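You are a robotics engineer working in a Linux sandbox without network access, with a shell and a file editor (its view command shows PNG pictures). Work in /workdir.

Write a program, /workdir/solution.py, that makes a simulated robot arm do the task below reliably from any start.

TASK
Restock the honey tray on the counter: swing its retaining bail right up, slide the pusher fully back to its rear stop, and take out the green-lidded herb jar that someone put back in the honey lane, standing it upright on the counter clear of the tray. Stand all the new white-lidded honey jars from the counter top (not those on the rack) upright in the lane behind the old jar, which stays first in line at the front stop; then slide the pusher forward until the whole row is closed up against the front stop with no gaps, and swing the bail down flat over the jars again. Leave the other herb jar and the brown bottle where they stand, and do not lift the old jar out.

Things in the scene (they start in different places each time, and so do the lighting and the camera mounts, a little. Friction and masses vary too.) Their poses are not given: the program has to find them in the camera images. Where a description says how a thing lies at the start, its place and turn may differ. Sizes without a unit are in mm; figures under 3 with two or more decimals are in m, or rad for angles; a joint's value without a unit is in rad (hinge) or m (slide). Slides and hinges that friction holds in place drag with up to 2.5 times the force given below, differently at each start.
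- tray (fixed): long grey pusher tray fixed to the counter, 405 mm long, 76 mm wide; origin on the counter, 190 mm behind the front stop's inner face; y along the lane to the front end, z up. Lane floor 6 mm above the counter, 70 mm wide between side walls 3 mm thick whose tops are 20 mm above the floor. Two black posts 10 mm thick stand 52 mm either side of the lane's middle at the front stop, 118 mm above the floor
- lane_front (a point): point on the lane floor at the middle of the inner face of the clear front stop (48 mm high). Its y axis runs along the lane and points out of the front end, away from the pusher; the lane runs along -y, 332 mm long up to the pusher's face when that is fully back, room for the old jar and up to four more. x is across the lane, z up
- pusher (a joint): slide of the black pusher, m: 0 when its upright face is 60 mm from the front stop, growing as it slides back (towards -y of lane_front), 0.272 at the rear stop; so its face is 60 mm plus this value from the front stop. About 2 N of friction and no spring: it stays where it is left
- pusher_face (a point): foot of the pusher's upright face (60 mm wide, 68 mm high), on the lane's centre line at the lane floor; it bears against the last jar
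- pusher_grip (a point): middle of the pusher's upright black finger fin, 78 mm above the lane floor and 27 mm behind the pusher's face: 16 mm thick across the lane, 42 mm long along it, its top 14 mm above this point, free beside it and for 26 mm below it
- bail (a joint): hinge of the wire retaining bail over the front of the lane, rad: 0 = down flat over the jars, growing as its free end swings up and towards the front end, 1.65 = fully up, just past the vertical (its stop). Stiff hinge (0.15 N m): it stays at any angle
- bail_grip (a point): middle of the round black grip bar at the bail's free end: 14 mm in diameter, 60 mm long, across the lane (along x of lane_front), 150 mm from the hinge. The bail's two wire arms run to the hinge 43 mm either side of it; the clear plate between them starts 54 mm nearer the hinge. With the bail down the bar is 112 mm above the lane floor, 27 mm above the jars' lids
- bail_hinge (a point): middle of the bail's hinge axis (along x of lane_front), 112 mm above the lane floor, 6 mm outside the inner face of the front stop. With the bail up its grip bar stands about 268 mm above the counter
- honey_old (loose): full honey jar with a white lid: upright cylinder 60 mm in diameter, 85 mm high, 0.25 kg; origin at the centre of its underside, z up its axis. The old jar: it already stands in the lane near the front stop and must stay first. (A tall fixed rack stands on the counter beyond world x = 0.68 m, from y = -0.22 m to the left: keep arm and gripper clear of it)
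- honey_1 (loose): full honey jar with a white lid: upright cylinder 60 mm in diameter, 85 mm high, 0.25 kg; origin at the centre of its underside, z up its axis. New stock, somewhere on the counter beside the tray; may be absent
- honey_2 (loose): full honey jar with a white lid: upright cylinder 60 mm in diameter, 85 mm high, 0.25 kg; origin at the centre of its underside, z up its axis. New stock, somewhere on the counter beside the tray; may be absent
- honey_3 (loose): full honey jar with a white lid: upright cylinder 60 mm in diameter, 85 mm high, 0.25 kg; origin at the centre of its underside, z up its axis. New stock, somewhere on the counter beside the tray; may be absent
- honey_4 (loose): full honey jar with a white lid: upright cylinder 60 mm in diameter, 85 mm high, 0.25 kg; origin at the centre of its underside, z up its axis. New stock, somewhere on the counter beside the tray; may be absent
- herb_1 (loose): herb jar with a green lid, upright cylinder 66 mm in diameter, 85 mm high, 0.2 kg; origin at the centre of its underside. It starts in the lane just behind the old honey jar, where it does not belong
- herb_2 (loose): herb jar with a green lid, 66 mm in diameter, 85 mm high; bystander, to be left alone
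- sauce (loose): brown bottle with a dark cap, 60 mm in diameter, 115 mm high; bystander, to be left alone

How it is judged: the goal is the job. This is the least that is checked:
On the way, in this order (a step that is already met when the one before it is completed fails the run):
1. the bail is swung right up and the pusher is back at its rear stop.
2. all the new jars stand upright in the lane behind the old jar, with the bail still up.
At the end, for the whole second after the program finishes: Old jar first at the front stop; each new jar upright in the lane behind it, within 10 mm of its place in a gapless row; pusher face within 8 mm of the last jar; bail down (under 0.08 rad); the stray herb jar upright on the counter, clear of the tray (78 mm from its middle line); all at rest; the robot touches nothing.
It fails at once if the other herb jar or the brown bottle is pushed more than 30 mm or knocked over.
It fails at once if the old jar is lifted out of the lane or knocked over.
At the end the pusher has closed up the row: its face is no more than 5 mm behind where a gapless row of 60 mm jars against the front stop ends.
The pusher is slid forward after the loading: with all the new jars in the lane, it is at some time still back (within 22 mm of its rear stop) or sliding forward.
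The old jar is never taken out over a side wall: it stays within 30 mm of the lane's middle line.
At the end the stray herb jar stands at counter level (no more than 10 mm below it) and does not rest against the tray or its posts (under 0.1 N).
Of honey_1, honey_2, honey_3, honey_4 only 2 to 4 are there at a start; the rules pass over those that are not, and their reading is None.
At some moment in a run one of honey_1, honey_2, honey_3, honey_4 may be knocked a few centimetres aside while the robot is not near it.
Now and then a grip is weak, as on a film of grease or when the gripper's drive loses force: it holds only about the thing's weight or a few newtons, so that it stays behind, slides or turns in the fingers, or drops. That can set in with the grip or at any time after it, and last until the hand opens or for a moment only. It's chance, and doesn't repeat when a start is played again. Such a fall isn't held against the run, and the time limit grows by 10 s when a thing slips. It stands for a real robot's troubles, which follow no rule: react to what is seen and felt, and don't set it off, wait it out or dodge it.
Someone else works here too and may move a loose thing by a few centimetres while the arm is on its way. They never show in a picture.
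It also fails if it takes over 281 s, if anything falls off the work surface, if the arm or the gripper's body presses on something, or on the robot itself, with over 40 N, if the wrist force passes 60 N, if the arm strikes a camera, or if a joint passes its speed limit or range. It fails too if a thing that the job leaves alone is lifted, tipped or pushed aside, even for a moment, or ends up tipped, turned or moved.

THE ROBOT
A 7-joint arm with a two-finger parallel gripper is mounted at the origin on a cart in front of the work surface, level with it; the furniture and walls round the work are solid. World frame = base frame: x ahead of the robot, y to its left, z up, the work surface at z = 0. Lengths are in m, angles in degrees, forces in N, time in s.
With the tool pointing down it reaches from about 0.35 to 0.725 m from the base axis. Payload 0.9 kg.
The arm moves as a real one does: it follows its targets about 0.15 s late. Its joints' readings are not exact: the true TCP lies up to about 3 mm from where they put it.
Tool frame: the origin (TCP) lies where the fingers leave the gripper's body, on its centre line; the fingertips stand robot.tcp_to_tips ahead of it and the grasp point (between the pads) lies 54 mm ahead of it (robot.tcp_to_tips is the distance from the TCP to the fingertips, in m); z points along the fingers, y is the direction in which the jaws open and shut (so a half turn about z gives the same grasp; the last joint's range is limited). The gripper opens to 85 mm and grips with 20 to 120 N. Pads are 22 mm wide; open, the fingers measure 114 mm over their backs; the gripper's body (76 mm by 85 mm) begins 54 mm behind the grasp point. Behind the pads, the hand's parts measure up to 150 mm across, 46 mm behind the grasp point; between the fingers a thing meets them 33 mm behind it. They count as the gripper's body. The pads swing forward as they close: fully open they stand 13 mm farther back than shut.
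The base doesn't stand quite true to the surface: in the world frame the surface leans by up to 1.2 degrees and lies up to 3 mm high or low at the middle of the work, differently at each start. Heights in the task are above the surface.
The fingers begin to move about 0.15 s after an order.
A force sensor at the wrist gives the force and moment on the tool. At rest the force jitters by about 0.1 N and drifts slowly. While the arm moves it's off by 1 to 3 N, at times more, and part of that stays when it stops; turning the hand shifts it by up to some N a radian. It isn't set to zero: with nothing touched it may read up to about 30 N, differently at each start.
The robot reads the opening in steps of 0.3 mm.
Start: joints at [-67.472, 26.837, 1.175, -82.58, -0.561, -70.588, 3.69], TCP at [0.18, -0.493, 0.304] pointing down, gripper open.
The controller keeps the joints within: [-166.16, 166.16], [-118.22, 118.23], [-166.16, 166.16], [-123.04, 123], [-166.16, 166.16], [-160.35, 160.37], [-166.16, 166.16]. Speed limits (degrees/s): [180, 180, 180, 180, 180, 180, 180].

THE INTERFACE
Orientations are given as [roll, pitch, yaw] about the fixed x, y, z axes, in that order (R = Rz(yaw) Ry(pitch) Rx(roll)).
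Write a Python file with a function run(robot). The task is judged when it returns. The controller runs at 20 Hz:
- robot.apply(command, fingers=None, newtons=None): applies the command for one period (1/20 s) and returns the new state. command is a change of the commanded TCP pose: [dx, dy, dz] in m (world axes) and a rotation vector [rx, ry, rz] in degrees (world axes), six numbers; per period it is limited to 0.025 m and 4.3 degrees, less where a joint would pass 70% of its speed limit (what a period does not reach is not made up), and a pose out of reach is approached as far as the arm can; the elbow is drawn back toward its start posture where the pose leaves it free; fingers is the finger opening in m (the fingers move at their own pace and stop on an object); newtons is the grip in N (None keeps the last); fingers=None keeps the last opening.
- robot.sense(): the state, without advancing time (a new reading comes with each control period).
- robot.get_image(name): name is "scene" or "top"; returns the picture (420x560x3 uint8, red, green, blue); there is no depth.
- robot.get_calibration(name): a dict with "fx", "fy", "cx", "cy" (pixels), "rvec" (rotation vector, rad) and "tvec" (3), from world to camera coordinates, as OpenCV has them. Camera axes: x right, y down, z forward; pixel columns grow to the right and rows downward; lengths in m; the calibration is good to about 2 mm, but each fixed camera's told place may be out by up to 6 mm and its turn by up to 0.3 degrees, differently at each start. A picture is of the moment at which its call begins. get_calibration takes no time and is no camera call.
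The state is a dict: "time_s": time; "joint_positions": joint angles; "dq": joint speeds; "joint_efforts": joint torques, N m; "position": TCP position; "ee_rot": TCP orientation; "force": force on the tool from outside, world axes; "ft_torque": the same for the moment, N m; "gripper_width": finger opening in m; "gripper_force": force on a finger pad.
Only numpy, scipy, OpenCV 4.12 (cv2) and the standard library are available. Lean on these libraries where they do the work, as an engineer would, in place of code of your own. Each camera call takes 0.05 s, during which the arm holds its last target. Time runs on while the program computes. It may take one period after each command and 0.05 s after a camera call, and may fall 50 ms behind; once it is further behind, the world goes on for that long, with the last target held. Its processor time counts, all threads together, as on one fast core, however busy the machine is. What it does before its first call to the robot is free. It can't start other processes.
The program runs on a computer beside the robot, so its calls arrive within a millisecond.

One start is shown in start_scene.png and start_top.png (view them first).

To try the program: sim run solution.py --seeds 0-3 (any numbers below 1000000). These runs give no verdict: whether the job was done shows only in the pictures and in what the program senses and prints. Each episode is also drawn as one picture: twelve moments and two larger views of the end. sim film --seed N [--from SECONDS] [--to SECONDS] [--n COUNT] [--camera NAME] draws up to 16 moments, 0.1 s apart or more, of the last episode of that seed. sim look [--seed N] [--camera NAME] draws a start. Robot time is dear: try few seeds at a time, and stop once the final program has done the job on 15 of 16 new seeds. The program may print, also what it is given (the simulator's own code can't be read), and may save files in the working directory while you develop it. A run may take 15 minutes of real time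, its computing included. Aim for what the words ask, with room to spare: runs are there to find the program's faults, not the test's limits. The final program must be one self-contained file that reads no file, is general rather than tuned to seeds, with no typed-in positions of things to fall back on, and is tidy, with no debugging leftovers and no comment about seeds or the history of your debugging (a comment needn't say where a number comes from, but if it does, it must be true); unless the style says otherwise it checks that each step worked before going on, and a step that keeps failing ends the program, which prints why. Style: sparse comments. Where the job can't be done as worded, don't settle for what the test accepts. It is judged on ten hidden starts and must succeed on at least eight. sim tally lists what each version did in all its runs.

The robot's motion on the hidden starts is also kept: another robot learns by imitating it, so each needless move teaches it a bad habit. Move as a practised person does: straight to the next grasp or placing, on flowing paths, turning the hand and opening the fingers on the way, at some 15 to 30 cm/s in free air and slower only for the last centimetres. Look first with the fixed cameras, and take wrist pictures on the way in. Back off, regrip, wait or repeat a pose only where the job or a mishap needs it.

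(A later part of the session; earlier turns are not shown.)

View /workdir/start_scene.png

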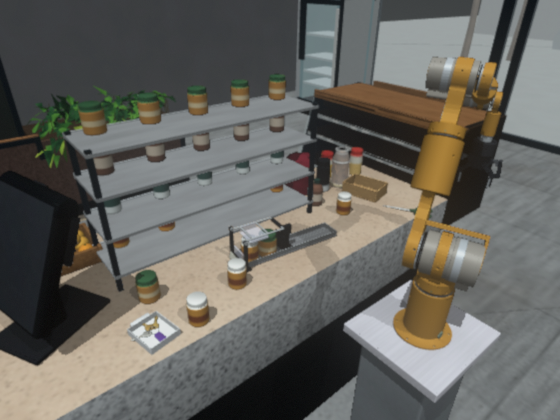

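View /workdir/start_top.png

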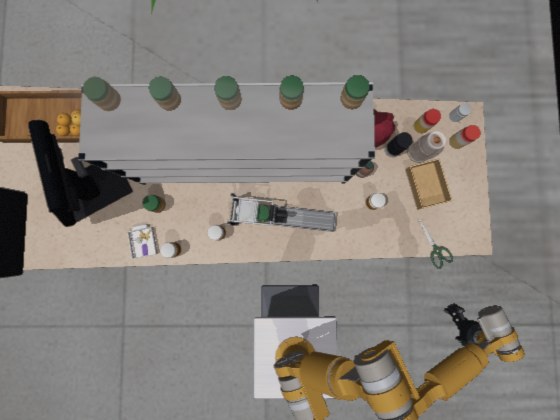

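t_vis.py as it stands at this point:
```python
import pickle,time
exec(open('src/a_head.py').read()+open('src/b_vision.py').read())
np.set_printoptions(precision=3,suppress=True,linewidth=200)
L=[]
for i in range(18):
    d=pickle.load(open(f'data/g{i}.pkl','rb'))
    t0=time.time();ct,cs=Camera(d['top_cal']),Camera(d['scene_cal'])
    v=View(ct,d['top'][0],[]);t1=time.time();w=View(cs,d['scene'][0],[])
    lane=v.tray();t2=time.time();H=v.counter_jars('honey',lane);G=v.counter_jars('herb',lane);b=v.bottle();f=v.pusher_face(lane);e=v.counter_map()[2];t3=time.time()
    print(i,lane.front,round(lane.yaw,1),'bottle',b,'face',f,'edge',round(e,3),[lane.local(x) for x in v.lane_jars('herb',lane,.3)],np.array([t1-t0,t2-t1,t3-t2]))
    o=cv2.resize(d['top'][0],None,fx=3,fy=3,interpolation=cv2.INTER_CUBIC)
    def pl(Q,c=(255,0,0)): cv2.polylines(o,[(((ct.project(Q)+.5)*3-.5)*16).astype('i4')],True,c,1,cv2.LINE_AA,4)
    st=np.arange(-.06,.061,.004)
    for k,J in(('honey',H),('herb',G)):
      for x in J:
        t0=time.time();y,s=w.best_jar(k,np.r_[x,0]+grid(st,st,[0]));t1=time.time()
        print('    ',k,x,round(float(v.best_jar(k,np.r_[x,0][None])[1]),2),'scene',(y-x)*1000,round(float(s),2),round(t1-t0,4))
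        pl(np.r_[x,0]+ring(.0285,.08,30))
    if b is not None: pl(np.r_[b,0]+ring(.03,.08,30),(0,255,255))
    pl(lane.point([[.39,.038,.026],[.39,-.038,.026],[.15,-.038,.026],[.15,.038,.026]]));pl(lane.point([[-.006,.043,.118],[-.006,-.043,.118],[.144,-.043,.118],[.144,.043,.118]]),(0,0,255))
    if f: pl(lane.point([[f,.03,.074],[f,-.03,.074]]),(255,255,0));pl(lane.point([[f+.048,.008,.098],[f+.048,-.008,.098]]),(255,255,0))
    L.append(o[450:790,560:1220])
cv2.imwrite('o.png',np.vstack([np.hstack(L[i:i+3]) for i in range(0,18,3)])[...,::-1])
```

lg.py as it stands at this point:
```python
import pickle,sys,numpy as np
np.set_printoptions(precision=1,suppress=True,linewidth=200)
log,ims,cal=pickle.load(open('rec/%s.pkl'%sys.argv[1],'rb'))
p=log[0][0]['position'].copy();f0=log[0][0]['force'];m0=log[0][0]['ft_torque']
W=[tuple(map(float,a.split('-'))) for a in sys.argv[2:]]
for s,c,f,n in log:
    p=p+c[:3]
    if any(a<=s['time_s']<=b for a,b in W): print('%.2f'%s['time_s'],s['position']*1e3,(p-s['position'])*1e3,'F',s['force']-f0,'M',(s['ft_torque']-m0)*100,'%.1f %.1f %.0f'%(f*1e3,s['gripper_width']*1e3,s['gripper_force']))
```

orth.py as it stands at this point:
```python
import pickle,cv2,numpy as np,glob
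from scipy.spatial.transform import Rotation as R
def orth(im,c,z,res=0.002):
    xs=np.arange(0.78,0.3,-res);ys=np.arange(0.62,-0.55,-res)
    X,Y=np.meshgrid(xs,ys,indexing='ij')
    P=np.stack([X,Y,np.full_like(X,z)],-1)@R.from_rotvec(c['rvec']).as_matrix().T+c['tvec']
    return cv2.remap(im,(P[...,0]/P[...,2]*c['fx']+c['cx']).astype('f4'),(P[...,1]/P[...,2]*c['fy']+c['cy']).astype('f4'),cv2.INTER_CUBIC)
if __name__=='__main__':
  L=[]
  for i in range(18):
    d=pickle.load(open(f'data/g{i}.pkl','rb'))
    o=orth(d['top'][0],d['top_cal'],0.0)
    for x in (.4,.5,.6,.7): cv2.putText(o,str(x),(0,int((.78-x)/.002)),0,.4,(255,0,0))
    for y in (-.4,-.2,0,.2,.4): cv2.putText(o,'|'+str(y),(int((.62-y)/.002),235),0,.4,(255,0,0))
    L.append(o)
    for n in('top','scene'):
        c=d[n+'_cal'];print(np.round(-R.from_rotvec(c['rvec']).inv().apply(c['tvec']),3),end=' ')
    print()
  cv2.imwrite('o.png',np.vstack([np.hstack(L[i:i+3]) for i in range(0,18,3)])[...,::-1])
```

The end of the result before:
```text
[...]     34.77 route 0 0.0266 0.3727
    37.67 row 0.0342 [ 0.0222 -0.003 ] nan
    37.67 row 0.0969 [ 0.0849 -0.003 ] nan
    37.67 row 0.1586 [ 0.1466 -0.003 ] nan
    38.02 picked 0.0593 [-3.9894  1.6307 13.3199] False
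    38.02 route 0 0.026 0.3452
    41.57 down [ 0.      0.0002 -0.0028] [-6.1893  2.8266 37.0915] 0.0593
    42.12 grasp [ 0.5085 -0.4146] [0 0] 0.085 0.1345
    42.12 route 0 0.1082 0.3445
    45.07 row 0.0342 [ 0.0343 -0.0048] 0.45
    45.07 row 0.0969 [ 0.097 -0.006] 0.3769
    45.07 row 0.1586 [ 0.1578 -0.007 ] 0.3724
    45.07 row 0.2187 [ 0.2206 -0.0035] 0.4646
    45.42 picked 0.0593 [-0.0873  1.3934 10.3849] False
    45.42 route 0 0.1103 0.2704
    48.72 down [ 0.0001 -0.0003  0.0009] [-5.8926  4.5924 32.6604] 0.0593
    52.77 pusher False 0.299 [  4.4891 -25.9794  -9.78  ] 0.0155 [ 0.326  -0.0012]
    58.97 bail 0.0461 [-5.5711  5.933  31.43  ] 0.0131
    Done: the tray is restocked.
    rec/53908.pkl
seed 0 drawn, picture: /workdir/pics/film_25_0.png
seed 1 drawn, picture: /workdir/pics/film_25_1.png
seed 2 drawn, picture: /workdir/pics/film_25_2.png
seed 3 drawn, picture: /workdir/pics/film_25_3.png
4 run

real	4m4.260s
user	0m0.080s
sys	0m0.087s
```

```bash
cd /workdir; python3 lg.py 40893 37.6-39 | cut -c1-150;python3 lg.py 60734 21.5-23 | cut -c1-150; python3 lg.py 53908 50.8-53.1 56.5-59.2 | cut -c1-150; sim tally
```

View /workdir/pics/film_25_0.png

View /workdir/pics/film_25_3.png

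```text
37.64 [ 522.8 -281.9  124.4] [-0.   0.2 -3.4] F [ 0.2  0.9 -0.2] M [-14.7   0.7  -6.9] 0.0 84.9 0
37.74 [ 522.7 -281.8  122.1] [ 0.1  0.2 -1.1] F [-0.3  0.7 -0.4] M [-14.6   1.9  -5.1] 0.0 84.9 0
37.79 [ 522.7 -281.9  121.7] [ 0.   0.2 -0.7] F [-0.1  0.7 -0.2] M [-13.3   0.4  -6.3] 0.0 79.3 0
37.84 [ 522.8 -281.9  121.7] [-0.   0.2 -0.7] F [-0.2  0.7  0.1] M [-15.1   1.3  -4.7] 0.0 72.8 0
37.89 [ 522.9 -281.9  121.6] [-0.1  0.3 -0.6] F [-0.4  0.8  0.1] M [-15.3   0.9  -5.6] 0.0 65.9 0
37.94 [ 523.  -282.1  121.8] [-0.2  0.4 -0.8] F [-1.4  2.2  9.8] M [-0.2 52.2 -8.1] 0.0 59.7 20
37.99 [ 523.  -282.1  121.8] [-0.3  0.4 -0.8] F [ 0.8  1.8 13.3] M [ 1.2 19.3 -9.8] 0.0 59.7 22
38.04 [ 523.1 -282.1  121.8] [-0.3  0.4  0.4] F [-0.5  2.  12.9] M [ 3.5 30.3 -8.8] 0.0 59.7 22
38.09 [ 523.1 -282.1  121.8] [-0.3  0.4  3.2] F [-0.8  2.5 13.9] M [ 9.5 42.9 -8.7] 0.0 59.7 22
38.14 [ 523.  -282.   121.5] [-0.2  0.4  8.4] F [-1.4  1.3 -1. ] M [-10.8  10.5  -5.3] 0.0 59.3 22
38.19 [ 522.7 -281.7  121.7] [ 0.1  0.1 15.2] F [ 0.4  0.7 -3.4] M [-16.5  -5.5  -5.1] 0.0 59.3 22
38.24 [ 521.3 -281.   123.6] [ 1.4 -0.7 22.3] F [ 0.3  0.7 -3.4] M [-16.    2.8  -6.1] 0.0 59.3 22
38.29 [ 520.3 -280.4  128.1] [ 2.5 -1.2 28.7] F [-0.1  0.4 -3.5] M [-12.6   7.   -5.6] 0.0 59.3 22
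38.34 [ 520.3 -280.6  135.7] [ 2.5 -1.1 34. ] F [-0.6  0.6 -2.4] M [-15.3   7.9  -5.3] 0.0 59.3 22
38.39 [ 520.8 -280.9  145.5] [ 2.  -0.8 38.1] F [-0.3  0.6 -2.1] M [-14.1   0.2  -4.8] 0.0 59.0 22
38.44 [ 521.  -281.1  156.8] [ 1.7 -0.6 39.1] F [-1.   2.3 -1.2] M [-17.4   3.6  -4.2] 0.0 55.9 0
38.49 [ 521.5 -281.4  169.4] [ 1.3 -0.3 36.9] F [-0.   1.  -0.3] M [-15.2   3.1  -6.6] 0.0 48.3 0
38.54 [ 522.  -281.6  182.2] [ 0.5  1.5 32.5] F [ 1.2  1.5 -0. ] M [-15.8   0.1  -6.5] 0.0 40.7 0
21.54 [505.4 298.  124.3] [ 0.1 -0.1 -3.3] F [-0.1  0.2 -0.1] M [  0.3  43.3 -11.5] 0.0 84.9 0
21.64 [505.3 298.  122. ] [ 0.2 -0.  -1. ] F [-0.1 -0.1  0. ] M [ -0.3  43.9 -13.8] 0.0 84.9 0
21.69 [505.3 298.  121.7] [ 0.2 -0.  -0.7] F [-0.2 -0.   0.2] M [  0.2  44.  -11.7] 0.0 79.3 0
21.74 [505.4 298.  121.6] [ 0.1 -0.1 -0.6] F [-0.2 -0.1  0.2] M [ -1.   43.6 -11.4] 0.0 72.8 0
21.79 [505.4 298.1 121.6] [ 0.1 -0.1 -0.6] F [-0.3  0.   0.5] M [ -1.1  43.6 -11.9] 0.0 65.9 0
21.84 [505.6 298.1 121.8] [-0.1 -0.1 -0.8] F [-2.1 -1.   5.6] M [-12.7  82.7 -11.3] 0.0 59.3 22
21.89 [505.6 298.1 121.7] [-0.1 -0.2 -0.7] F [-1.1  0.4  8.7] M [  8.6  59.2 -13.3] 0.0 59.3 23
21.94 [505.6 298.1 121.7] [-0.1 -0.2  0.5] F [-1.3  0.2  8.3] M [  6.1  59.9 -12.9] 0.0 59.3 23
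21.99 [505.6 298.1 121.7] [-0.1 -0.2  3.2] F [-1.2  0.2  8.4] M [  4.5  60.5 -12.5] 0.0 59.3 23
22.04 [505.6 298.1 121.6] [-0.1 -0.1  8.2] F [0.4 0.1 1.5] M [  4.6  24.2 -12.2] 0.0 59.3 23
22.09 [505.1 297.8 121.7] [ 0.4  0.2 14.9] F [ 0.6 -0.2 -2.3] M [  5.6  35.4 -12.7] 0.0 59.3 22
22.14 [503.8 296.8 123.4] [ 1.7  1.1 22.1] F [-0.8 -0.  -2.4] M [ -0.5  45.3 -11.5] 0.0 59.3 21
22.19 [503.  296.2 127.9] [ 2.5  1.8 28.3] F [-0.7 -0.1 -2.2] M [ -1.8  41.7 -10.1] 0.0 59.7 14
22.24 [503.3 296.2 135.6] [ 2.2  1.7 33.4] F [-0.3 -0.9 -2.2] M [ -0.6  47.3 -12.3] 0.0 59.7 11
22.29 [503.9 296.4 145.4] [ 1.6  1.6 37.4] F [-0.1 -0.1 -1.2] M [  1.4  40.5 -12.6] 0.0 59.7 7
22.34 [504.3 296.3 156.7] [ 1.2  1.6 39.5] F [ 0.2 -0.   0.2] M [  0.5  45.  -11.6] 0.0 58.3 0
22.39 [504.9 296.  169.2] [ 0.6  1.9 38.5] F [ 0.6 -0.9  0.5] M [ -1.   43.1 -11.6] 0.0 51.1 0
22.44 [505.3 296.  182.2] [-1.3  1.4 34.9] F [-1.  -0.6  0.1] M [  1.7  42.8 -12.3] 0.0 43.1 0
50.82 [ 443.  -217.6  141.8] [ 0.   0.3 -0.8] F [-0.3  0.3 -0.5] M [ 0.4 -2.2 -7.8] 60.0 72.1 0
50.87 [ 443.1 -217.6  141.7] [-0.   0.3 -0.7] F [-0.3  0.  -0.7] M [ 0.9 -0.9 -8.3] 56.0 68.3 0
50.92 [ 443.1 -217.5  141.7] [-0.1  0.3 -0.7] F [-0.3  0.1 -0.6] M [ 0.9  0.1 -8.2] 52.0 64.2 0
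50.97 [ 443.2 -217.5  141.7] [-0.1  0.3 -0.7] F [-0.2 -0.1 -0.5] M [ 1.8  1.3 -8.8] 48.0 60.4 0
51.02 [ 443.2 -217.5  141.7] [-0.2  0.2 -0.7] F [-0.3  0.1 -0.3] M [ 1.8  1.2 -9.4] 44.0 56.2 0
51.07 [ 443.2 -217.4  141.7] [-0.2  0.2 -0.7] F [-0.3 -0.  -0.2] M [ 1.1 -0.4 -8.7] 40.0 52.4 0
51.12 [ 443.2 -217.4  141.7] [-0.2  0.2 -0.7] F [-0.3 -0.1 -0.5] M [ 1.4 -0.6 -9. ] 36.0 48.3 0
51.17 [ 443.2 -217.4  141.7] [-0.2  0.1 -0.7] F [-0.5 -0.1 -0.5] M [ 0.2  0.5 -9.1] 32.0 44.2 0
51.22 [ 443.2 -217.4  141.7] [-0.2  0.1 -0.7] F [-0.3 -0.1 -0.4] M [ 0.7  0.5 -8.6] 28.0 40.4 0
51.27 [ 443.2 -217.3  141.7] [-0.2  0.1 -0.7] F [-0.2  0.1 -0.6] M [ 1.2  0.1 -8.8] 24.0 36.2 0
51.32 [ 443.2 -217.3  141.7] [-0.2  0.1 -0.7] F [-0.3 -0.1 -0.4] M [-0.5 -0.4 -7.9] 20.0 32.4 0
51.37 [ 443.2 -217.3  141.6] [-0.2  0.  -0.6] F [-0.2 -0.3 -0.5] M [ 1.3 -2.8 -8.1] 16.0 28.3 0
51.42 [ 443.2 -217.3  141.5] [-0.2  0.  -0.5] F [-0.4 -0.1 -0.3] M [ 1.7  0.2 -8. ] 12.0 24.1 0
51.47 [ 443.2 -217.3  141.4] [-0.2  0.  -0.4] F [-0.2 -0.2 -0.3] M [ 1.  -0.4 -8.9] 8.0 20.4 0
51.52 [ 441.9 -217.3  141.2] [ 1.1  0.1 -0.3] F [-6.3 -0.7  6.1] M [-21.5  88.7 -11.5] 4.0 16.2 4
51.57 [ 441.9 -217.4  141.3] [-0.1  0.1 -0.3] F [-4.8  2.5 13.2] M [ 52.1  25.7 -25.6] 0.0 15.5 34
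51.62 [ 441.9 -217.4  141.3] [-0.3  1.3  0.4] F [-4.7  2.3 13.6] M [ 46.7  35.5 -25.1] 0.0 15.5 34
51.67 [ 441.9 -217.4  141.3] [-0.5  4.   1.1] F [-4.6  2.1 13.7] M [ 47.6  33.8 -24.1] 0.0 15.5 34
51.72 [ 441.8 -217.3  141.4] [-0.7  8.7  1.8] F [-3.4  0.1 11.8] M [  7.   16.4 -26.2] 0.0 15.5 34
51.77 [ 441.7 -216.9  141.5] [-0.8 14.3  2.3] F [-1.3 -5.7  3.1] M [-88.2 -18.6 -21.5] 0.0 15.5 32
51.82 [ 441.5 -214.8  141.5] [-0.8 16.7  2.4] F [ 1.6 -6.5 -2.1] M [-85.8 -64.9 -15.2] 0.0 15.5 30
51.87 [ 441.3 -210.6  141.6] [-0.8 15.   2.4] F [ 2.1 -5.7 -4.3] M [-83.5 -81.3 -18.1] 0.0 15.5 30
51.92 [ 441.2 -205.8  141.6] [-0.7 11.6  2.3] F [ 3.5 -5.7 -7. ] M [-86.6 -91.4 -23.4] 0.0 15.5 30
51.97 [ 441.1 -201.8  141.6] [-0.6  8.9  2.2] F [ 2.6 -5.7 -6.9] M [-86.3 -92.4 -25.9] 0.0 15.5 31
52.02 [ 441.  -198.9  141.6] [-0.6  7.3  2.2] F [ 2.2 -4.9 -7.2] M [-89.1 -92.1 -28.3] 0.0 15.5 31
52.07 [ 441.  -196.9  141.6] [-0.6  6.7  2.1] F [ 2.4 -5.3 -7.4] M [-91.8 -93.  -28.9] 0.0 15.5 31
52.12 [ 440.9 -195.3  141.6] [-0.6  6.5  2. ] F [ 2.4 -5.4 -6.9] M [-91.1 -93.4 -26.1] 0.0 15.5 31
52.17 [ 440.9 -194.   141.6] [-0.6  6.4  1.9] F [ 2.5 -5.6 -5.8] M [-91.2 -90.5 -26.5] 0.0 15.5 31
52.22 [ 440.8 -192.8  141.7] [-0.6  6.6  1.9] F [ 2.6 -7.7 -6.7] M [-120.6  -86.1  -26. ] 0.0 15.5 31
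52.27 [ 440.8 -191.7  141.7] [-0.6  6.8  1.8] F [ 2.6 -6.9 -6.4] M [-112.9  -91.   -26.5] 0.0 15.5 31
52.32 [ 440.8 -190.6  141.7] [-0.6  7.   1.8] F [ 2.4 -6.6 -5.7] M [-108.7  -90.8  -25.7] 0.0 15.5 31
52.37 [ 440.7 -189.4  141.7] [-0.6  7.1  1.8] F [ 2.1 -8.  -6.6] M [-129.1  -90.7  -23.9] 0.0 15.5 31
52.42 [ 440.7 -188.3  141.7] [-0.6  7.3  1.7] F [ 2.  -7.9 -6.3] M [-129.3  -89.5  -23.5] 0.0 15.5 31
52.47 [ 440.6 -187.1  141.7] [-0.6  7.5  1.7] F [ 2.2 -8.2 -6.1] M [-128.6  -87.7  -21.7] 0.0 15.5 31
52.52 [ 440.6 -185.8  141.7] [-0.6  7.5  1.7] F [ 2.3 -7.4 -5.3] M [-126.5  -87.8  -22.7] 0.0 15.5 31
52.57 [ 440.6 -184.6  141.7] [-0.6  7.6  1.6] F [  2.  -13.6  -7.6] M [-237.8  -77.2  -22.2] 0.0 15.5 30
52.62 [ 440.5 -184.5  141.7] [-0.6  8.8  1.5] F [  3.1 -15.  -10.1] M [-248.6 -100.2  -15.1] 0.0 15.5 29
52.67 [ 440.4 -184.3  141.8] [-0.6 10.   1.3] F [  3.2 -19.7 -11.7] M [-325.4  -95.2  -10.9] 0.0 15.5 29
52.72 [ 440.3 -184.1  141.8] [-0.5 11.1  1. ] F [  3.8 -22.4 -12.6] M [-366.  -100.3   -6.7] 0.0 15.5 29
52.77 [ 440.3 -183.9  141.8] [-0.5 12.2  0.6] F [  4.  -25.5 -12.9] M [-411.8 -101.2   -2.4] 0.0 15.5 29
52.82 [ 440.3 -183.8  141.8] [ 0.2 -0.6 -0. ] F [  3.7 -27.8 -12.7] M [-453.3 -100.    -0.7] 0.0 15.5 29
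52.87 [ 440.2 -183.9  141.8] [ 0.3 -0.5  0. ] F [  5.2 -20.7 -11.8] M [-319.  -126.8   -0.9] 42.0 15.5 29
52.92 [ 440.2 -184.2  141.7] [ 0.3 -0.1  0.1] F [ 5.3 -8.3 -8.4] M [-113.6 -124.    -5.6] 42.0 15.5 30
52.97 [ 440.2 -184.5  141.7] [0.3 0.2 0.1] F [ 4.8 -4.1 -5.8] M [ -45.6 -115.9  -12. ] 42.0 15.5 30
53.02 [ 439.2 -184.2  141.5] [ 1.3 -0.1  0.3] F [ 0.2  0.3 -1. ] M [ 1.1  1.3 -8.9] 42.0 21.4 0
53.07 [ 438.5 -184.1  141.4] [ 2.  -0.3  1.5] F [-0.7  0.1 -0.9] M [ 2.5  3.1 -8.7] 42.0 28.6 0
56.52 [427.9 159.2 325. ] [-0.1  0.1 -0.5] F [ 0.1  0.  -0.6] M [ 1.5 -0.6 -3. ] 18.0 30.4 0
56.57 [427.9 159.2 324.9] [-0.1  0.1 -0.4] F [-0.2  0.1 -0.5] M [ 0.5 -1.8 -3.1] 14.0 26.2 0
56.62 [427.9 159.2 324.8] [-0.1  0.1 -0.2] F [ 0.   0.2 -0.8] M [ 1.4 -0.2 -3.6] 10.0 22.4 0
56.67 [428.  159.2 324.6] [-0.1  0.2 -0.1] F [-0.  -0.1 -0.7] M [-0.  -0.9 -4.2] 6.0 18.3 0
56.72 [428.1 158.7 324.6] [-0.2  0.6 -0. ] F [-0.9 -3.5  0.5] M [-49.   19.7  -6. ] 2.0 14.1 1
56.77 [428.1 158.5 324.6] [-0.3  0.1 -0. ] F [-4.  -1.3  9. ] M [-26.4  83.2 -18.1] 0.0 13.1 24
56.82 [428.2 158.5 324.5] [-0.3  0.1 -0. ] F [-5.7 -1.6 10.2] M [-37.3 100.7 -18.3] 0.0 13.1 24
56.92 [428.2 158.5 324.5] [-0.4 -1.2  0.6] F [-6.2 -1.5 10.2] M [-28.8 108.2 -17.9] 0.0 13.1 24
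56.97 [428.2 158.4 324.6] [-0.5 -3.8  1.3] F [-5.7  0.5  8.5] M [  4.  100.9 -16.9] 0.0 13.1 24
57.02 [428.2 158.2 324.6] [-0.4 -8.3  1.9] F [-3.9  2.5  5.1] M [ 41.6  70.  -19. ] 0.0 13.1 23
57.07 [428.2 156.9 324.7] [ -0.2 -13.7   2. ] F [-2.3  2.9  2.4] M [ 56.1  43.9 -21. ] 0.0 13.1 23
57.12 [428.2 154.1 324.9] [  0.1 -19.4   1.6] F [-0.   4.  -0.3] M [ 85.1   9.1 -23.2] 0.0 13.1 23
57.17 [428.3 149.9 325.2] [  0.4 -23.9   0.4] F [-0.2  5.1 -0.5] M [107.   -0.6 -26.6] 0.0 13.1 23
57.22 [428.5 143.7 325.4] [  0.5 -26.4  -1.3] F [-0.7  4.9  0.6] M [108.3   4.9 -26.6] 0.0 13.1 23
57.27 [428.8 135.7 325.3] [  0.6 -27.   -3.2] F [-1.2  4.4  1.6] M [103.6  23.6 -22.6] 0.0 13.1 23
57.32 [429.  127.  324.8] [  0.7 -26.8  -5. ] F [-2.7  4.8  3.8] M [ 96.3  42.9 -21.5] 0.0 13.1 23
57.37 [429.3 118.2 323.6] [  0.7 -26.3  -6.6] F [-2.8  3.6  2.3] M [ 92.7  40.4 -21.9] 0.0 13.1 23
57.42 [429.6 109.6 321.6] [  0.8 -25.9  -8. ] F [-2.5  3.3  1.7] M [ 93.5  37.8 -20.6] 0.0 13.1 23
57.47 [429.9 101.2 319.1] [  0.8 -25.3  -9.3] F [-2.1  4.1  2.3] M [ 90.7  37.4 -20.9] 0.0 13.1 23
57.52 [430.3  92.9 316.3] [  0.8 -24.6 -10.8] F [-1.8  2.3  2.1] M [ 86.9  40.5 -21. ] 0.0 13.1 23
57.57 [430.5  84.7 313.3] [  0.8 -23.9 -12.6] F [-1.2  3.9 -0.4] M [ 98.7  31.6 -19.8] 0.0 13.1 22
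57.62 [430.6  77.1 310. ] [  1.  -23.4 -14.6] F [-1.4  4.9 -1.9] M [111.8  21.3 -19.5] 0.0 13.1 22
57.67 [430.9  69.7 306.2] [  1.  -22.7 -16.4] F [-1.5  3.5 -1.2] M [104.8  26.  -19. ] 0.0 13.1 22
57.72 [431.1  62.2 301.7] [  1.  -21.6 -18. ] F [-0.8  3.4 -0.2] M [ 94.7  32.5 -18.7] 0.0 13.1 22
57.77 [431.4  54.9 296.7] [  0.9 -20.4 -19.4] F [-2.   3.1  2.1] M [ 83.9  39.1 -20.1] 0.0 13.1 22
57.82 [431.7  47.9 291.2] [  0.9 -19.  -20.6] F [-1.8  1.8  1.8] M [ 73.8  41.4 -19.3] 0.0 13.1 21
57.87 [432.   41.2 285.2] [  0.8 -17.6 -21.8] F [-2.4  1.4  2.7] M [ 63.   42.6 -18.4] 0.0 13.1 21
57.92 [432.3  34.9 278.9] [  0.7 -16.2 -22.8] F [-1.7  1.3  3.9] M [ 53.3  42.  -17.7] 0.0 13.1 21
57.97 [432.6  29.1 272.2] [  0.6 -14.8 -23.7] F [-1.6  1.3  3.8] M [ 47.5  40.8 -17.3] 0.0 13.1 21
58.02 [432.9  23.9 265.2] [  0.5 -13.6 -24.5] F [-1.7  2.3  1.8] M [ 67.   32.1 -17.9] 0.0 13.1 21
58.07 [433.2  19.3 257.8] [  0.3 -12.5 -25.2] F [-1.4  2.   1.6] M [ 77.3  26.7 -18.3] 0.0 13.1 21
58.12 [433.4  15.1 250.1] [  0.2 -11.2 -25.8] F [-1.1  3.6  1.6] M [100.3  20.3 -18.9] 0.0 13.1 21
58.17 [433.7  11.1 242.3] [  0.1  -9.7 -26.5] F [-1.3  4.8  1.5] M [100.4  15.6 -16.5] 0.0 13.1 21
58.22 [433.9   7.5 234.2] [ -0.1  -8.  -27. ] F [-1.   5.1  1.9] M [123.2   8.3 -15.5] 0.0 13.1 20
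58.27 [434.1   4.4 226. ] [ -0.2  -6.3 -26.3] F [-0.6  6.1  0.9] M [148.5   0.6 -15.2] 0.0 13.1 20
58.32 [434.3   1.9 217.8] [ -0.4  -4.5 -23.8] F [0.6 6.  1.1] M [148.3  -5.3 -14.4] 0.0 13.1 20
58.37 [434.4   0.1 210. ] [ -0.6  -3.  -19.8] F [0.6 5.9 0.7] M [149.2 -14.3 -15.2] 0.0 13.1 20
58.42 [434.6  -1.  203.2] [ -0.7  -1.9 -15. ] F [1.5 6.8 0.7] M [152.3 -25.4 -15.1] 0.0 13.1 20
58.47 [434.7  -1.7 197.9] [ -0.8  -1.1 -11.1] F [2.  7.3 1. ] M [157.7 -30.7 -15.6] 0.0 13.1 20
58.52 [434.8  -2.1 194.2] [-0.9 -0.6 -8.7] F [2.2 7.2 1.3] M [157.5 -31.3 -16. ] 0.0 13.1 20
58.57 [434.8  -2.3 191.7] [-0.9 -0.4 -7.5] F [1.7 6.8 2.2] M [155.4 -26.1 -15.9] 0.0 13.1 19
58.62 [434.9  -2.3 189.8] [-1.  -0.2 -7. ] F [1.1 6.4 2.1] M [149.3 -21.9 -15.9] 0.0 13.1 19
58.67 [434.9  -2.4 188.3] [-1.  -0.  -6.8] F [1.1 6.1 2.1] M [140.9 -18.9 -14.5] 0.0 13.1 19
58.72 [434.9  -2.4 186.9] [-1.   0.1 -6.7] F [0.7 5.7 2.5] M [134.9 -17.5 -15.6] 0.0 13.1 19
58.77 [434.9  -2.4 185.5] [-1.   0.2 -6.7] F [0.9 5.7 2.4] M [128.  -17.5 -14.6] 0.0 13.1 19
58.82 [434.9  -2.4 184.2] [-1.   0.3 -6.7] F [1.  5.9 2.1] M [124.2 -16.4 -14.6] 0.0 13.1 19
58.87 [435.   -2.4 182.9] [-1.1  0.5 -6.7] F [0.7 5.2 2.3] M [119.4 -17.8 -15.8] 0.0 13.1 19
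58.92 [435.   -2.5 181.9] [-1.2  0.6 -7.1] F [-2.8  5.5 20.4] M [123.5  41.3 -16.3] 0.0 13.1 21
58.97 [435.1  -2.5 181.7] [0.3 0.1 0.2] F [-6.   6.4 28.3] M [138.7 105.1 -14.6] 0.0 13.1 22
59.02 [435.1  -2.5 181.7] [0.3 0.1 0.2] F [-6.3  6.8 29.5] M [141.6 115.5 -13.6] 34.0 13.1 22
59.07 [435.1  -2.5 181.8] [0.3 0.1 0.1] F [-3.5  6.1 22.7] M [127.2  62.7 -13.7] 34.0 13.1 21
59.12 [435.2  -2.5 182. ] [ 0.3  0.1 -0. ] F [-1.4  5.  14.9] M [105.7  24.5 -13. ] 34.0 13.1 21
59.17 [435.1  -3.2 181.9] [ 0.3  0.7 -0. ] F [0.3 0.3 0.5] M [ 2.4 -7.6 -3.9] 34.0 19.0 0
version 1, grab.py: 2 runs, on seeds 0-1; peak wrist force 0 N, highest fall 0 mm, largest shift of a thing to be left alone 0 mm
version 2, grab.py: 16 runs, on seeds 2-17; peak wrist force 0 N, highest fall 0 mm, largest shift of a thing to be left alone 0 mm
version 3, ex.py: 1 runs, on seeds 0; peak wrist force 1 N, highest fall 0 mm, largest shift of a thing to be left alone 0 mm
version 4, dev.py: 1 runs, on seeds 0; peak wrist force 35 N, highest fall 0 mm, largest shift of a thing to be left alone 0 mm
version 5, ex2.py: 1 runs, on seeds 0; peak wrist force 60 N, highest fall 0 mm, largest shift of a thing to be left alone 0 mm
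version 6, dev.py: 4 runs, on seeds 0-3; peak wrist force 36 N, highest fall 1 mm, largest shift of a thing to be left alone 0 mm
The program as it stands hasn't run.
```

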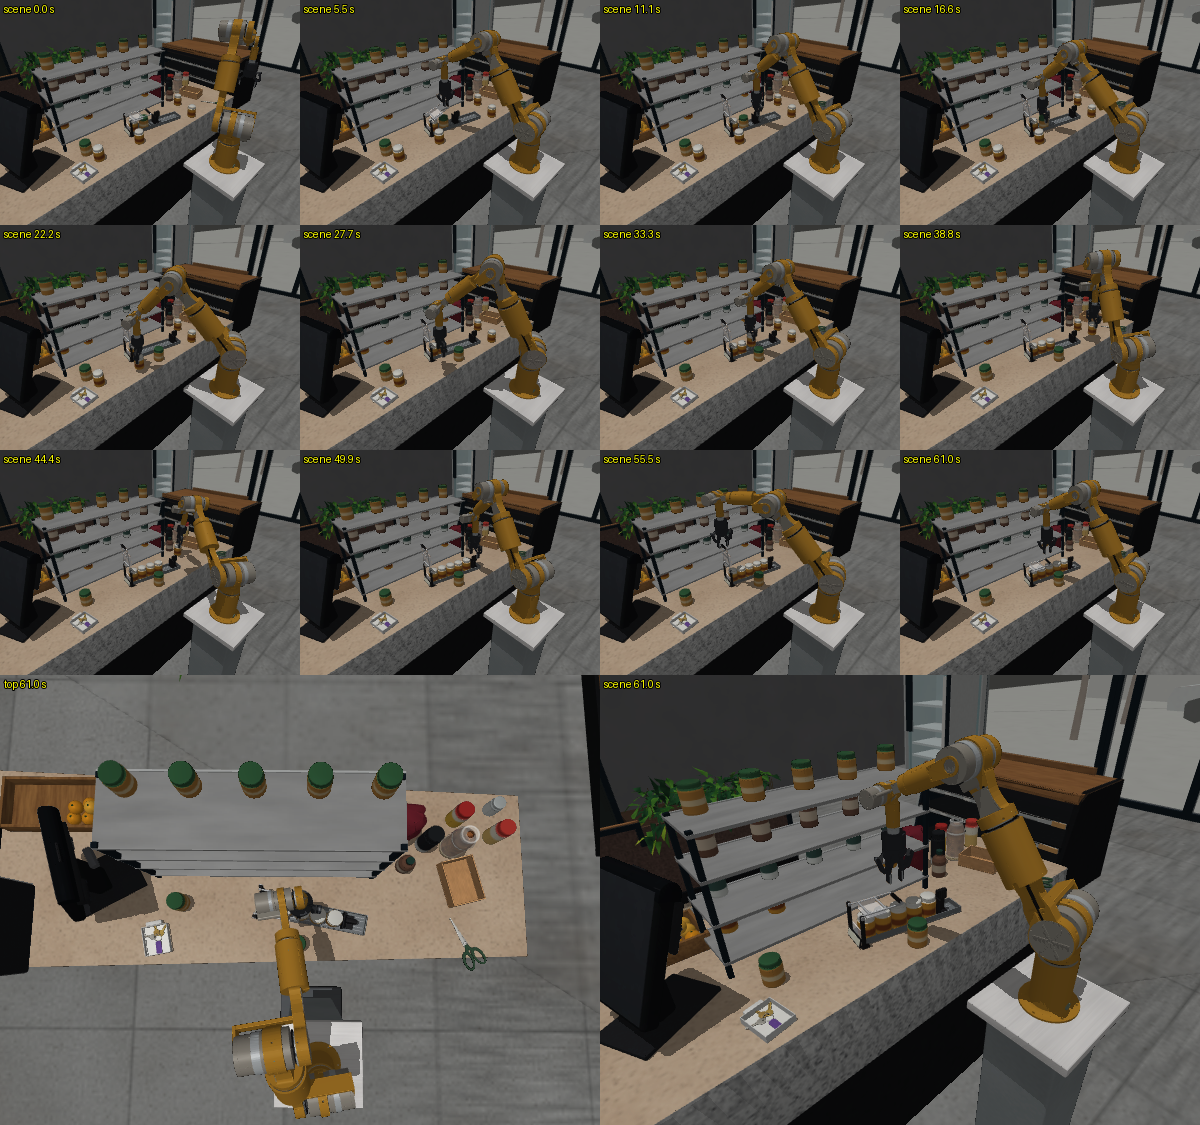

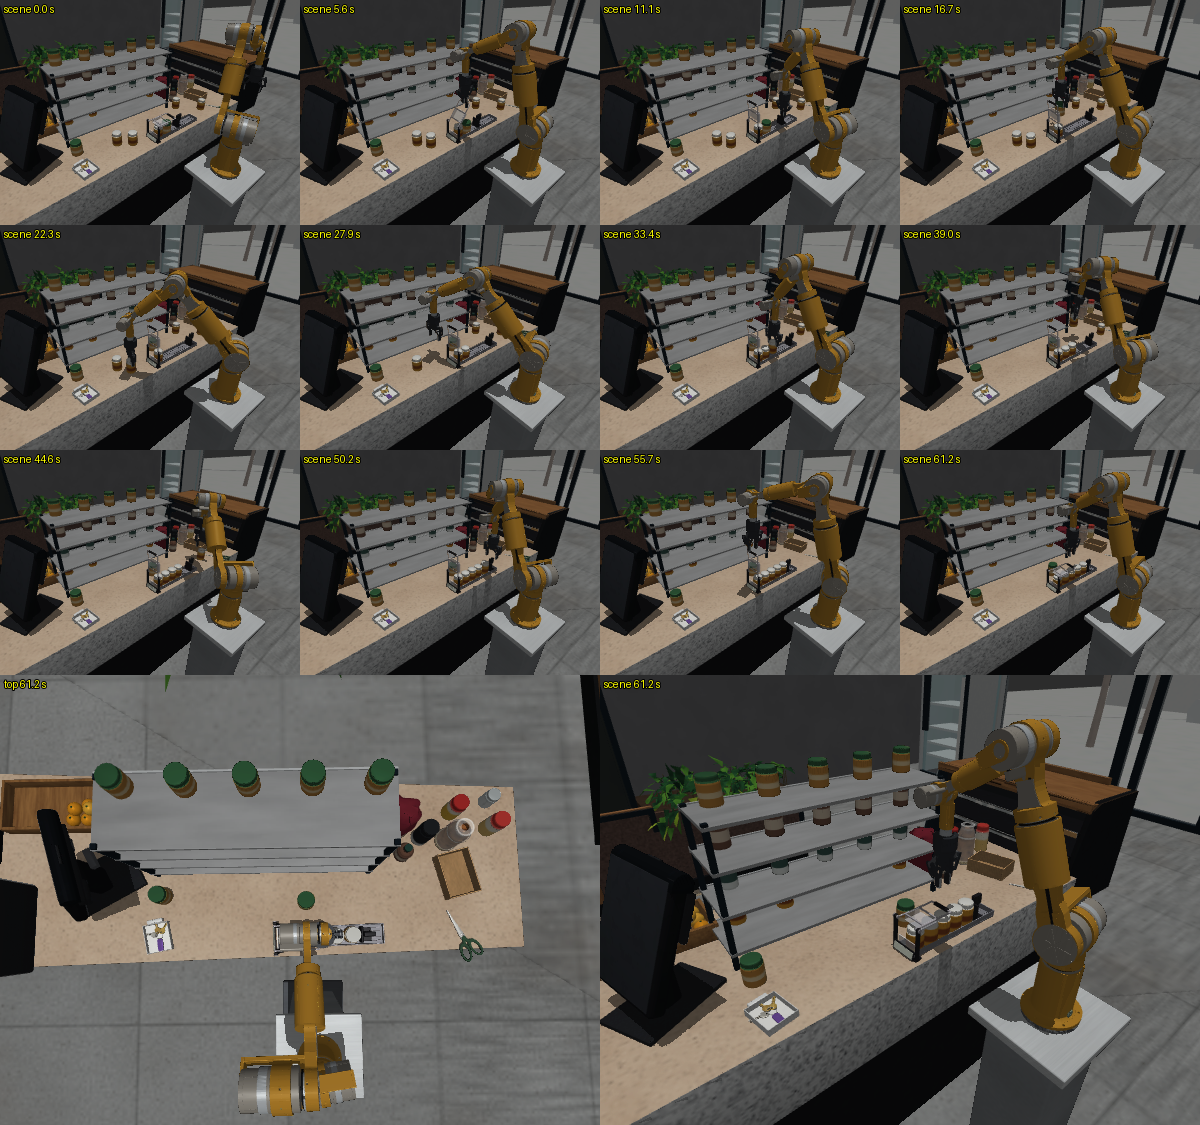

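```bash
cd /workdir; cat > v3.py <<'E'
import pickle,sys
exec(open('src/a_head.py').read()+open('src/b_vision.py').read()+open('src/c_motion.py').read())
def links(st):
    a=Arm.__new__(Arm);a.state=st;return a.links()
def load(n):
    log,ims,cal=pickle.load(open('rec/%s.pkl'%n,'rb'))
    cams={k:Camera(c) for k,c in cal.items()}
    def view(name,t):
        n_,st,im=min((x for x in ims if x[0]==name),key=lambda x:abs(x[1]['time_s']-t))
        v=View(cams[name],im,links(st));v.im=im;return v
    return view,view('top',0).tray()
if __name__=='__main__':
  L=[]
  for n,t in(('53908',45.1),('40893',37.7),('94678',44.8),('53908',56.8),('60734',20.6),('60734',21.1)):
    view,lane=load(n);row=[]
    for name in('top','scene'):
        v=view(name,t);u=v.camera.project(lane.point([.1,0,.05])).astype(int)
        im=(v.im*(0.7+0.3*v.clear[...,None])).astype('u1')
        row.append(cv2.resize(im[u[1]-45:u[1]+45,u[0]-90:u[0]+110],None,fx=4,fy=4,interpolation=cv2.INTER_CUBIC))
    L.append(np.hstack(row))
  cv2.imwrite('o.png',np.vstack(L)[...,::-1])
  view,lane=load('60734');print(view('top',0).counter_jars('honey',lane),view('top',99).counter_jars('honey',lane))
E
python3 v3.py
```

View /workdir/o.png

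```text
[array([0.5113504 , 0.30133413]), array([0.5555509, 0.3855755]), array([ 0.59818464, -0.23175459]), array([ 0.56221002, -0.31578578])] [array([ 0.59821469, -0.23170941]), array([ 0.56222204, -0.31575632])]
```

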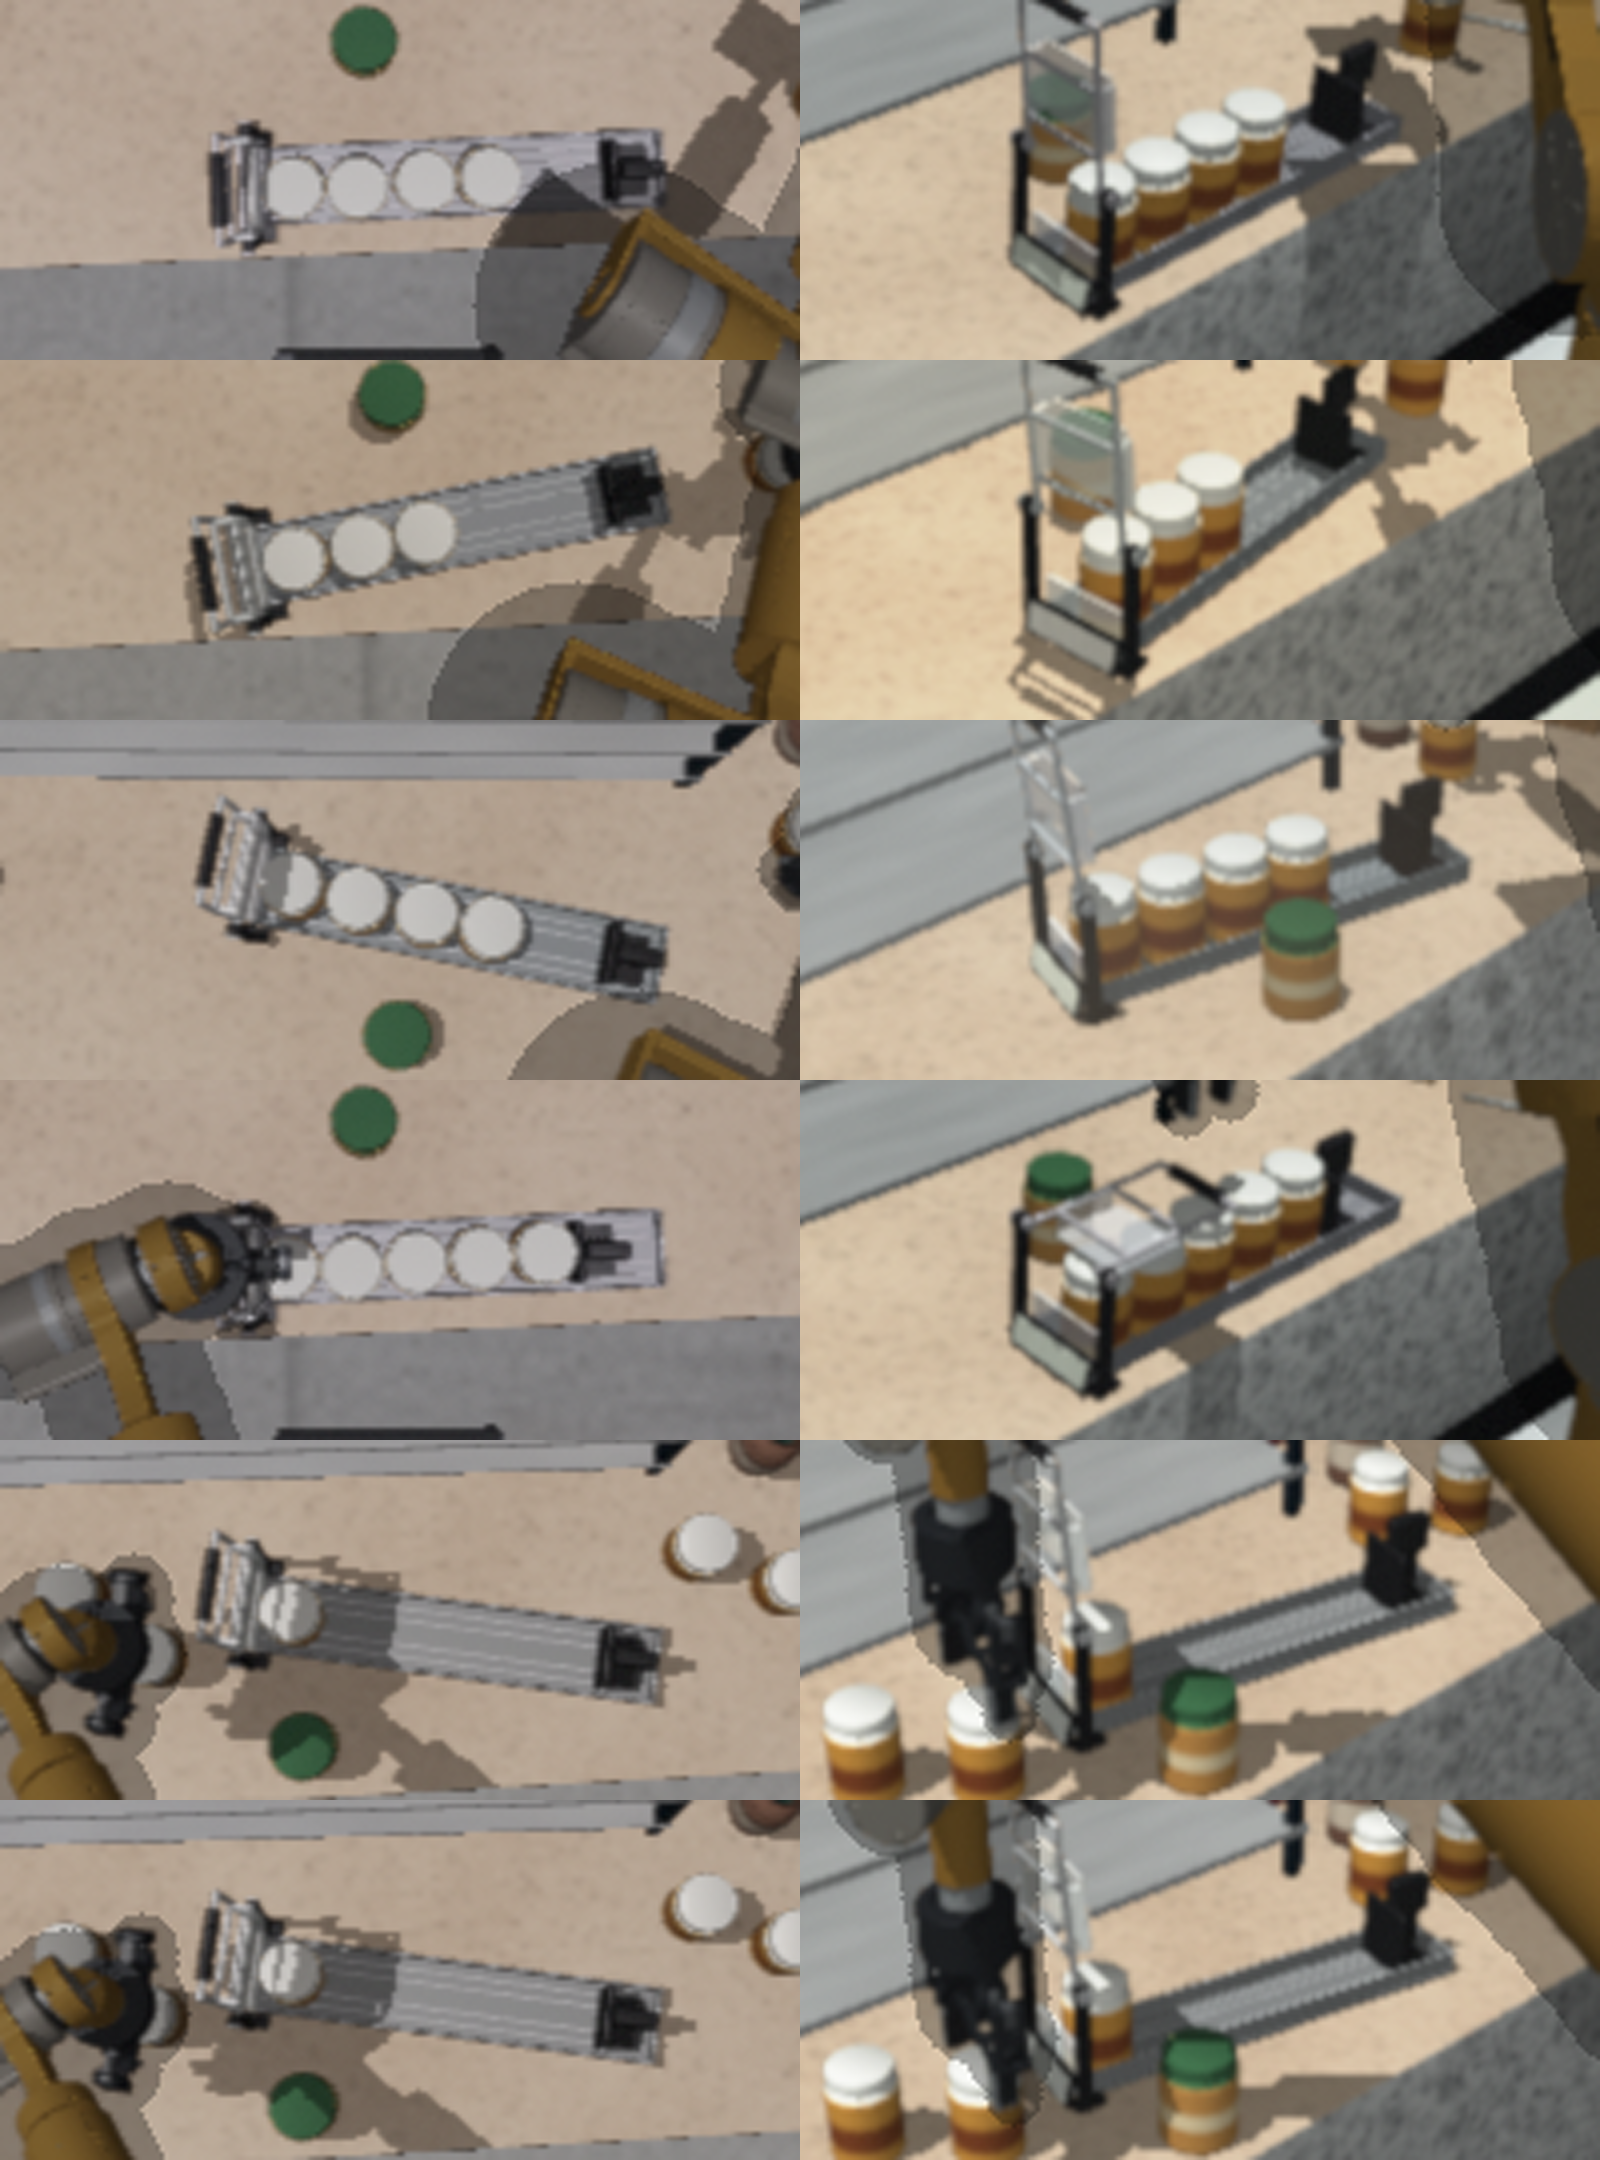

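```bash
cd /workdir; cat > v4.py <<'E'
exec(open('v3.py').read().split("if __name__")[0])
np.set_printoptions(precision=2,suppress=True,linewidth=200)
for i in range(18):
    d=pickle.load(open(f'data/g{i}.pkl','rb'));v=View(Camera(d['top_cal']),d['top'][0],[]);lane=v.tray()
    face=np.r_[ring(0.02, JAR_HEIGHT, 12), ring(0.009, JAR_HEIGHT, 5)]
    H=np.c_[v.counter_jars('honey',lane)];H=np.c_[H,H[:,0]*0];F=lane.point(grid([.28,.31],[0],[FLOOR]))
    print(i,*[(v.sample(p,H[:,None]+face).mean(1),v.sample(p,F[:,None]+face).mean(1)) for p in(v.warm,v.light)],np.nanmax(v.jar_score('honey',lane.point(grid(np.arange(.28,.34,.002),[-.006,0,.006],[FLOOR])))))
E
python3 v4.py | sed 's/array//g; s/, dtype=float32//g'
```

```text
0 (([0.28, 0.28, 0.28, 0.27]), ([0.01, 0.02])) (([0.15, 0.15, 0.15, 0.15]), ([-0.19, -0.19])) 0.13020343
1 (([0.25, 0.24, 0.24, 0.24]), ([-0., -0.])) (([0.16, 0.17, 0.16, 0.17]), ([-0.17, -0.17])) 0.11395476
2 (([0.15, 0.16, 0.15, 0.15]), ([0.01, 0.01])) (([0.17, 0.17, 0.17, 0.18]), ([-0.29, -0.18])) 0.18874556
3 (([0.18, 0.18, 0.18, 0.18]), ([0.01, 0.01])) (([0.15, 0.15, 0.15, 0.15]), ([-0.02, -0.01])) 0.17917164
4 (([0.03, 0.04, 0.03]), ([0.05, 0.06])) (([0.11, 0.11, 0.11]), ([-0.08, -0.09])) 0.14271556
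5 (([0.12, 0.12, 0.12]), ([0.01, 0.01])) (([0.1, 0.1, 0.1]), ([-0.18, -0.19])) 0.15393513
6 (([0.18, 0.18, 0.18]), ([-0.02, -0.  ])) (([0.12, 0.12, 0.12]), ([-0.09, -0.08])) 0.13052815
7 (([0.24, 0.24, 0.24, 0.24]), ([0.01, 0.02])) (([0.16, 0.16, 0.16, 0.16]), ([-0.18, -0.18])) 0.12831785
8 (([0.15, 0.15, 0.15]), ([0.04, 0.04])) (([0.15, 0.15, 0.15]), ([-0.04, -0.05])) 0.16913958
9 (([0.13, 0.13, 0.13, 0.13]), ([0.07, 0.06])) (([0.12, 0.13, 0.13, 0.12]), ([-0.05, -0.06])) 0.220066
10 (([0.18, 0.19, 0.18, 0.19]), ([0.01, 0.  ])) (([0.14, 0.14, 0.14, 0.14]), ([-0.07, -0.07])) 0.17469616
11 (([0.3 , 0.29, 0.3 ]), ([0.01, 0.01])) (([0.22, 0.21, 0.04]), ([-0.29, -0.36])) 0.23511855
12 (([0.23, 0.23]), ([0.03, 0.04])) (([0.15, 0.15]), ([-0.13, -0.13])) 0.123236485
13 (([0.18, 0.18, 0.17, 0.17]), ([0.01, 0.01])) (([0.15, 0.15, 0.15, 0.15]), ([-0.09, -0.09])) 0.15091525
14 (([0.26, 0.26, 0.26, 0.26]), ([0.  , 0.02])) (([0.14, 0.14, 0.14, 0.09]), ([-0.12, -0.12])) 0.2878016
15 (([0.01, 0.01, 0.01, 0.01]), ([-0.02, -0.01])) (([0.09, 0.09, 0.09, 0.09]), ([-0.05, -0.04])) 0.12745109
16 (([0.18, 0.18, 0.18, 0.18]), ([0.02, 0.02])) (([0.16, 0.16, 0.16, 0.16]), ([-0.14, -0.15])) 0.15701787
17 (([0.18, 0.19, 0.18, 0.19]), ([0.02, 0.02])) (([0.14, 0.14, 0.14, 0.14]), ([-0.11, -0.12])) 0.124595284
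```

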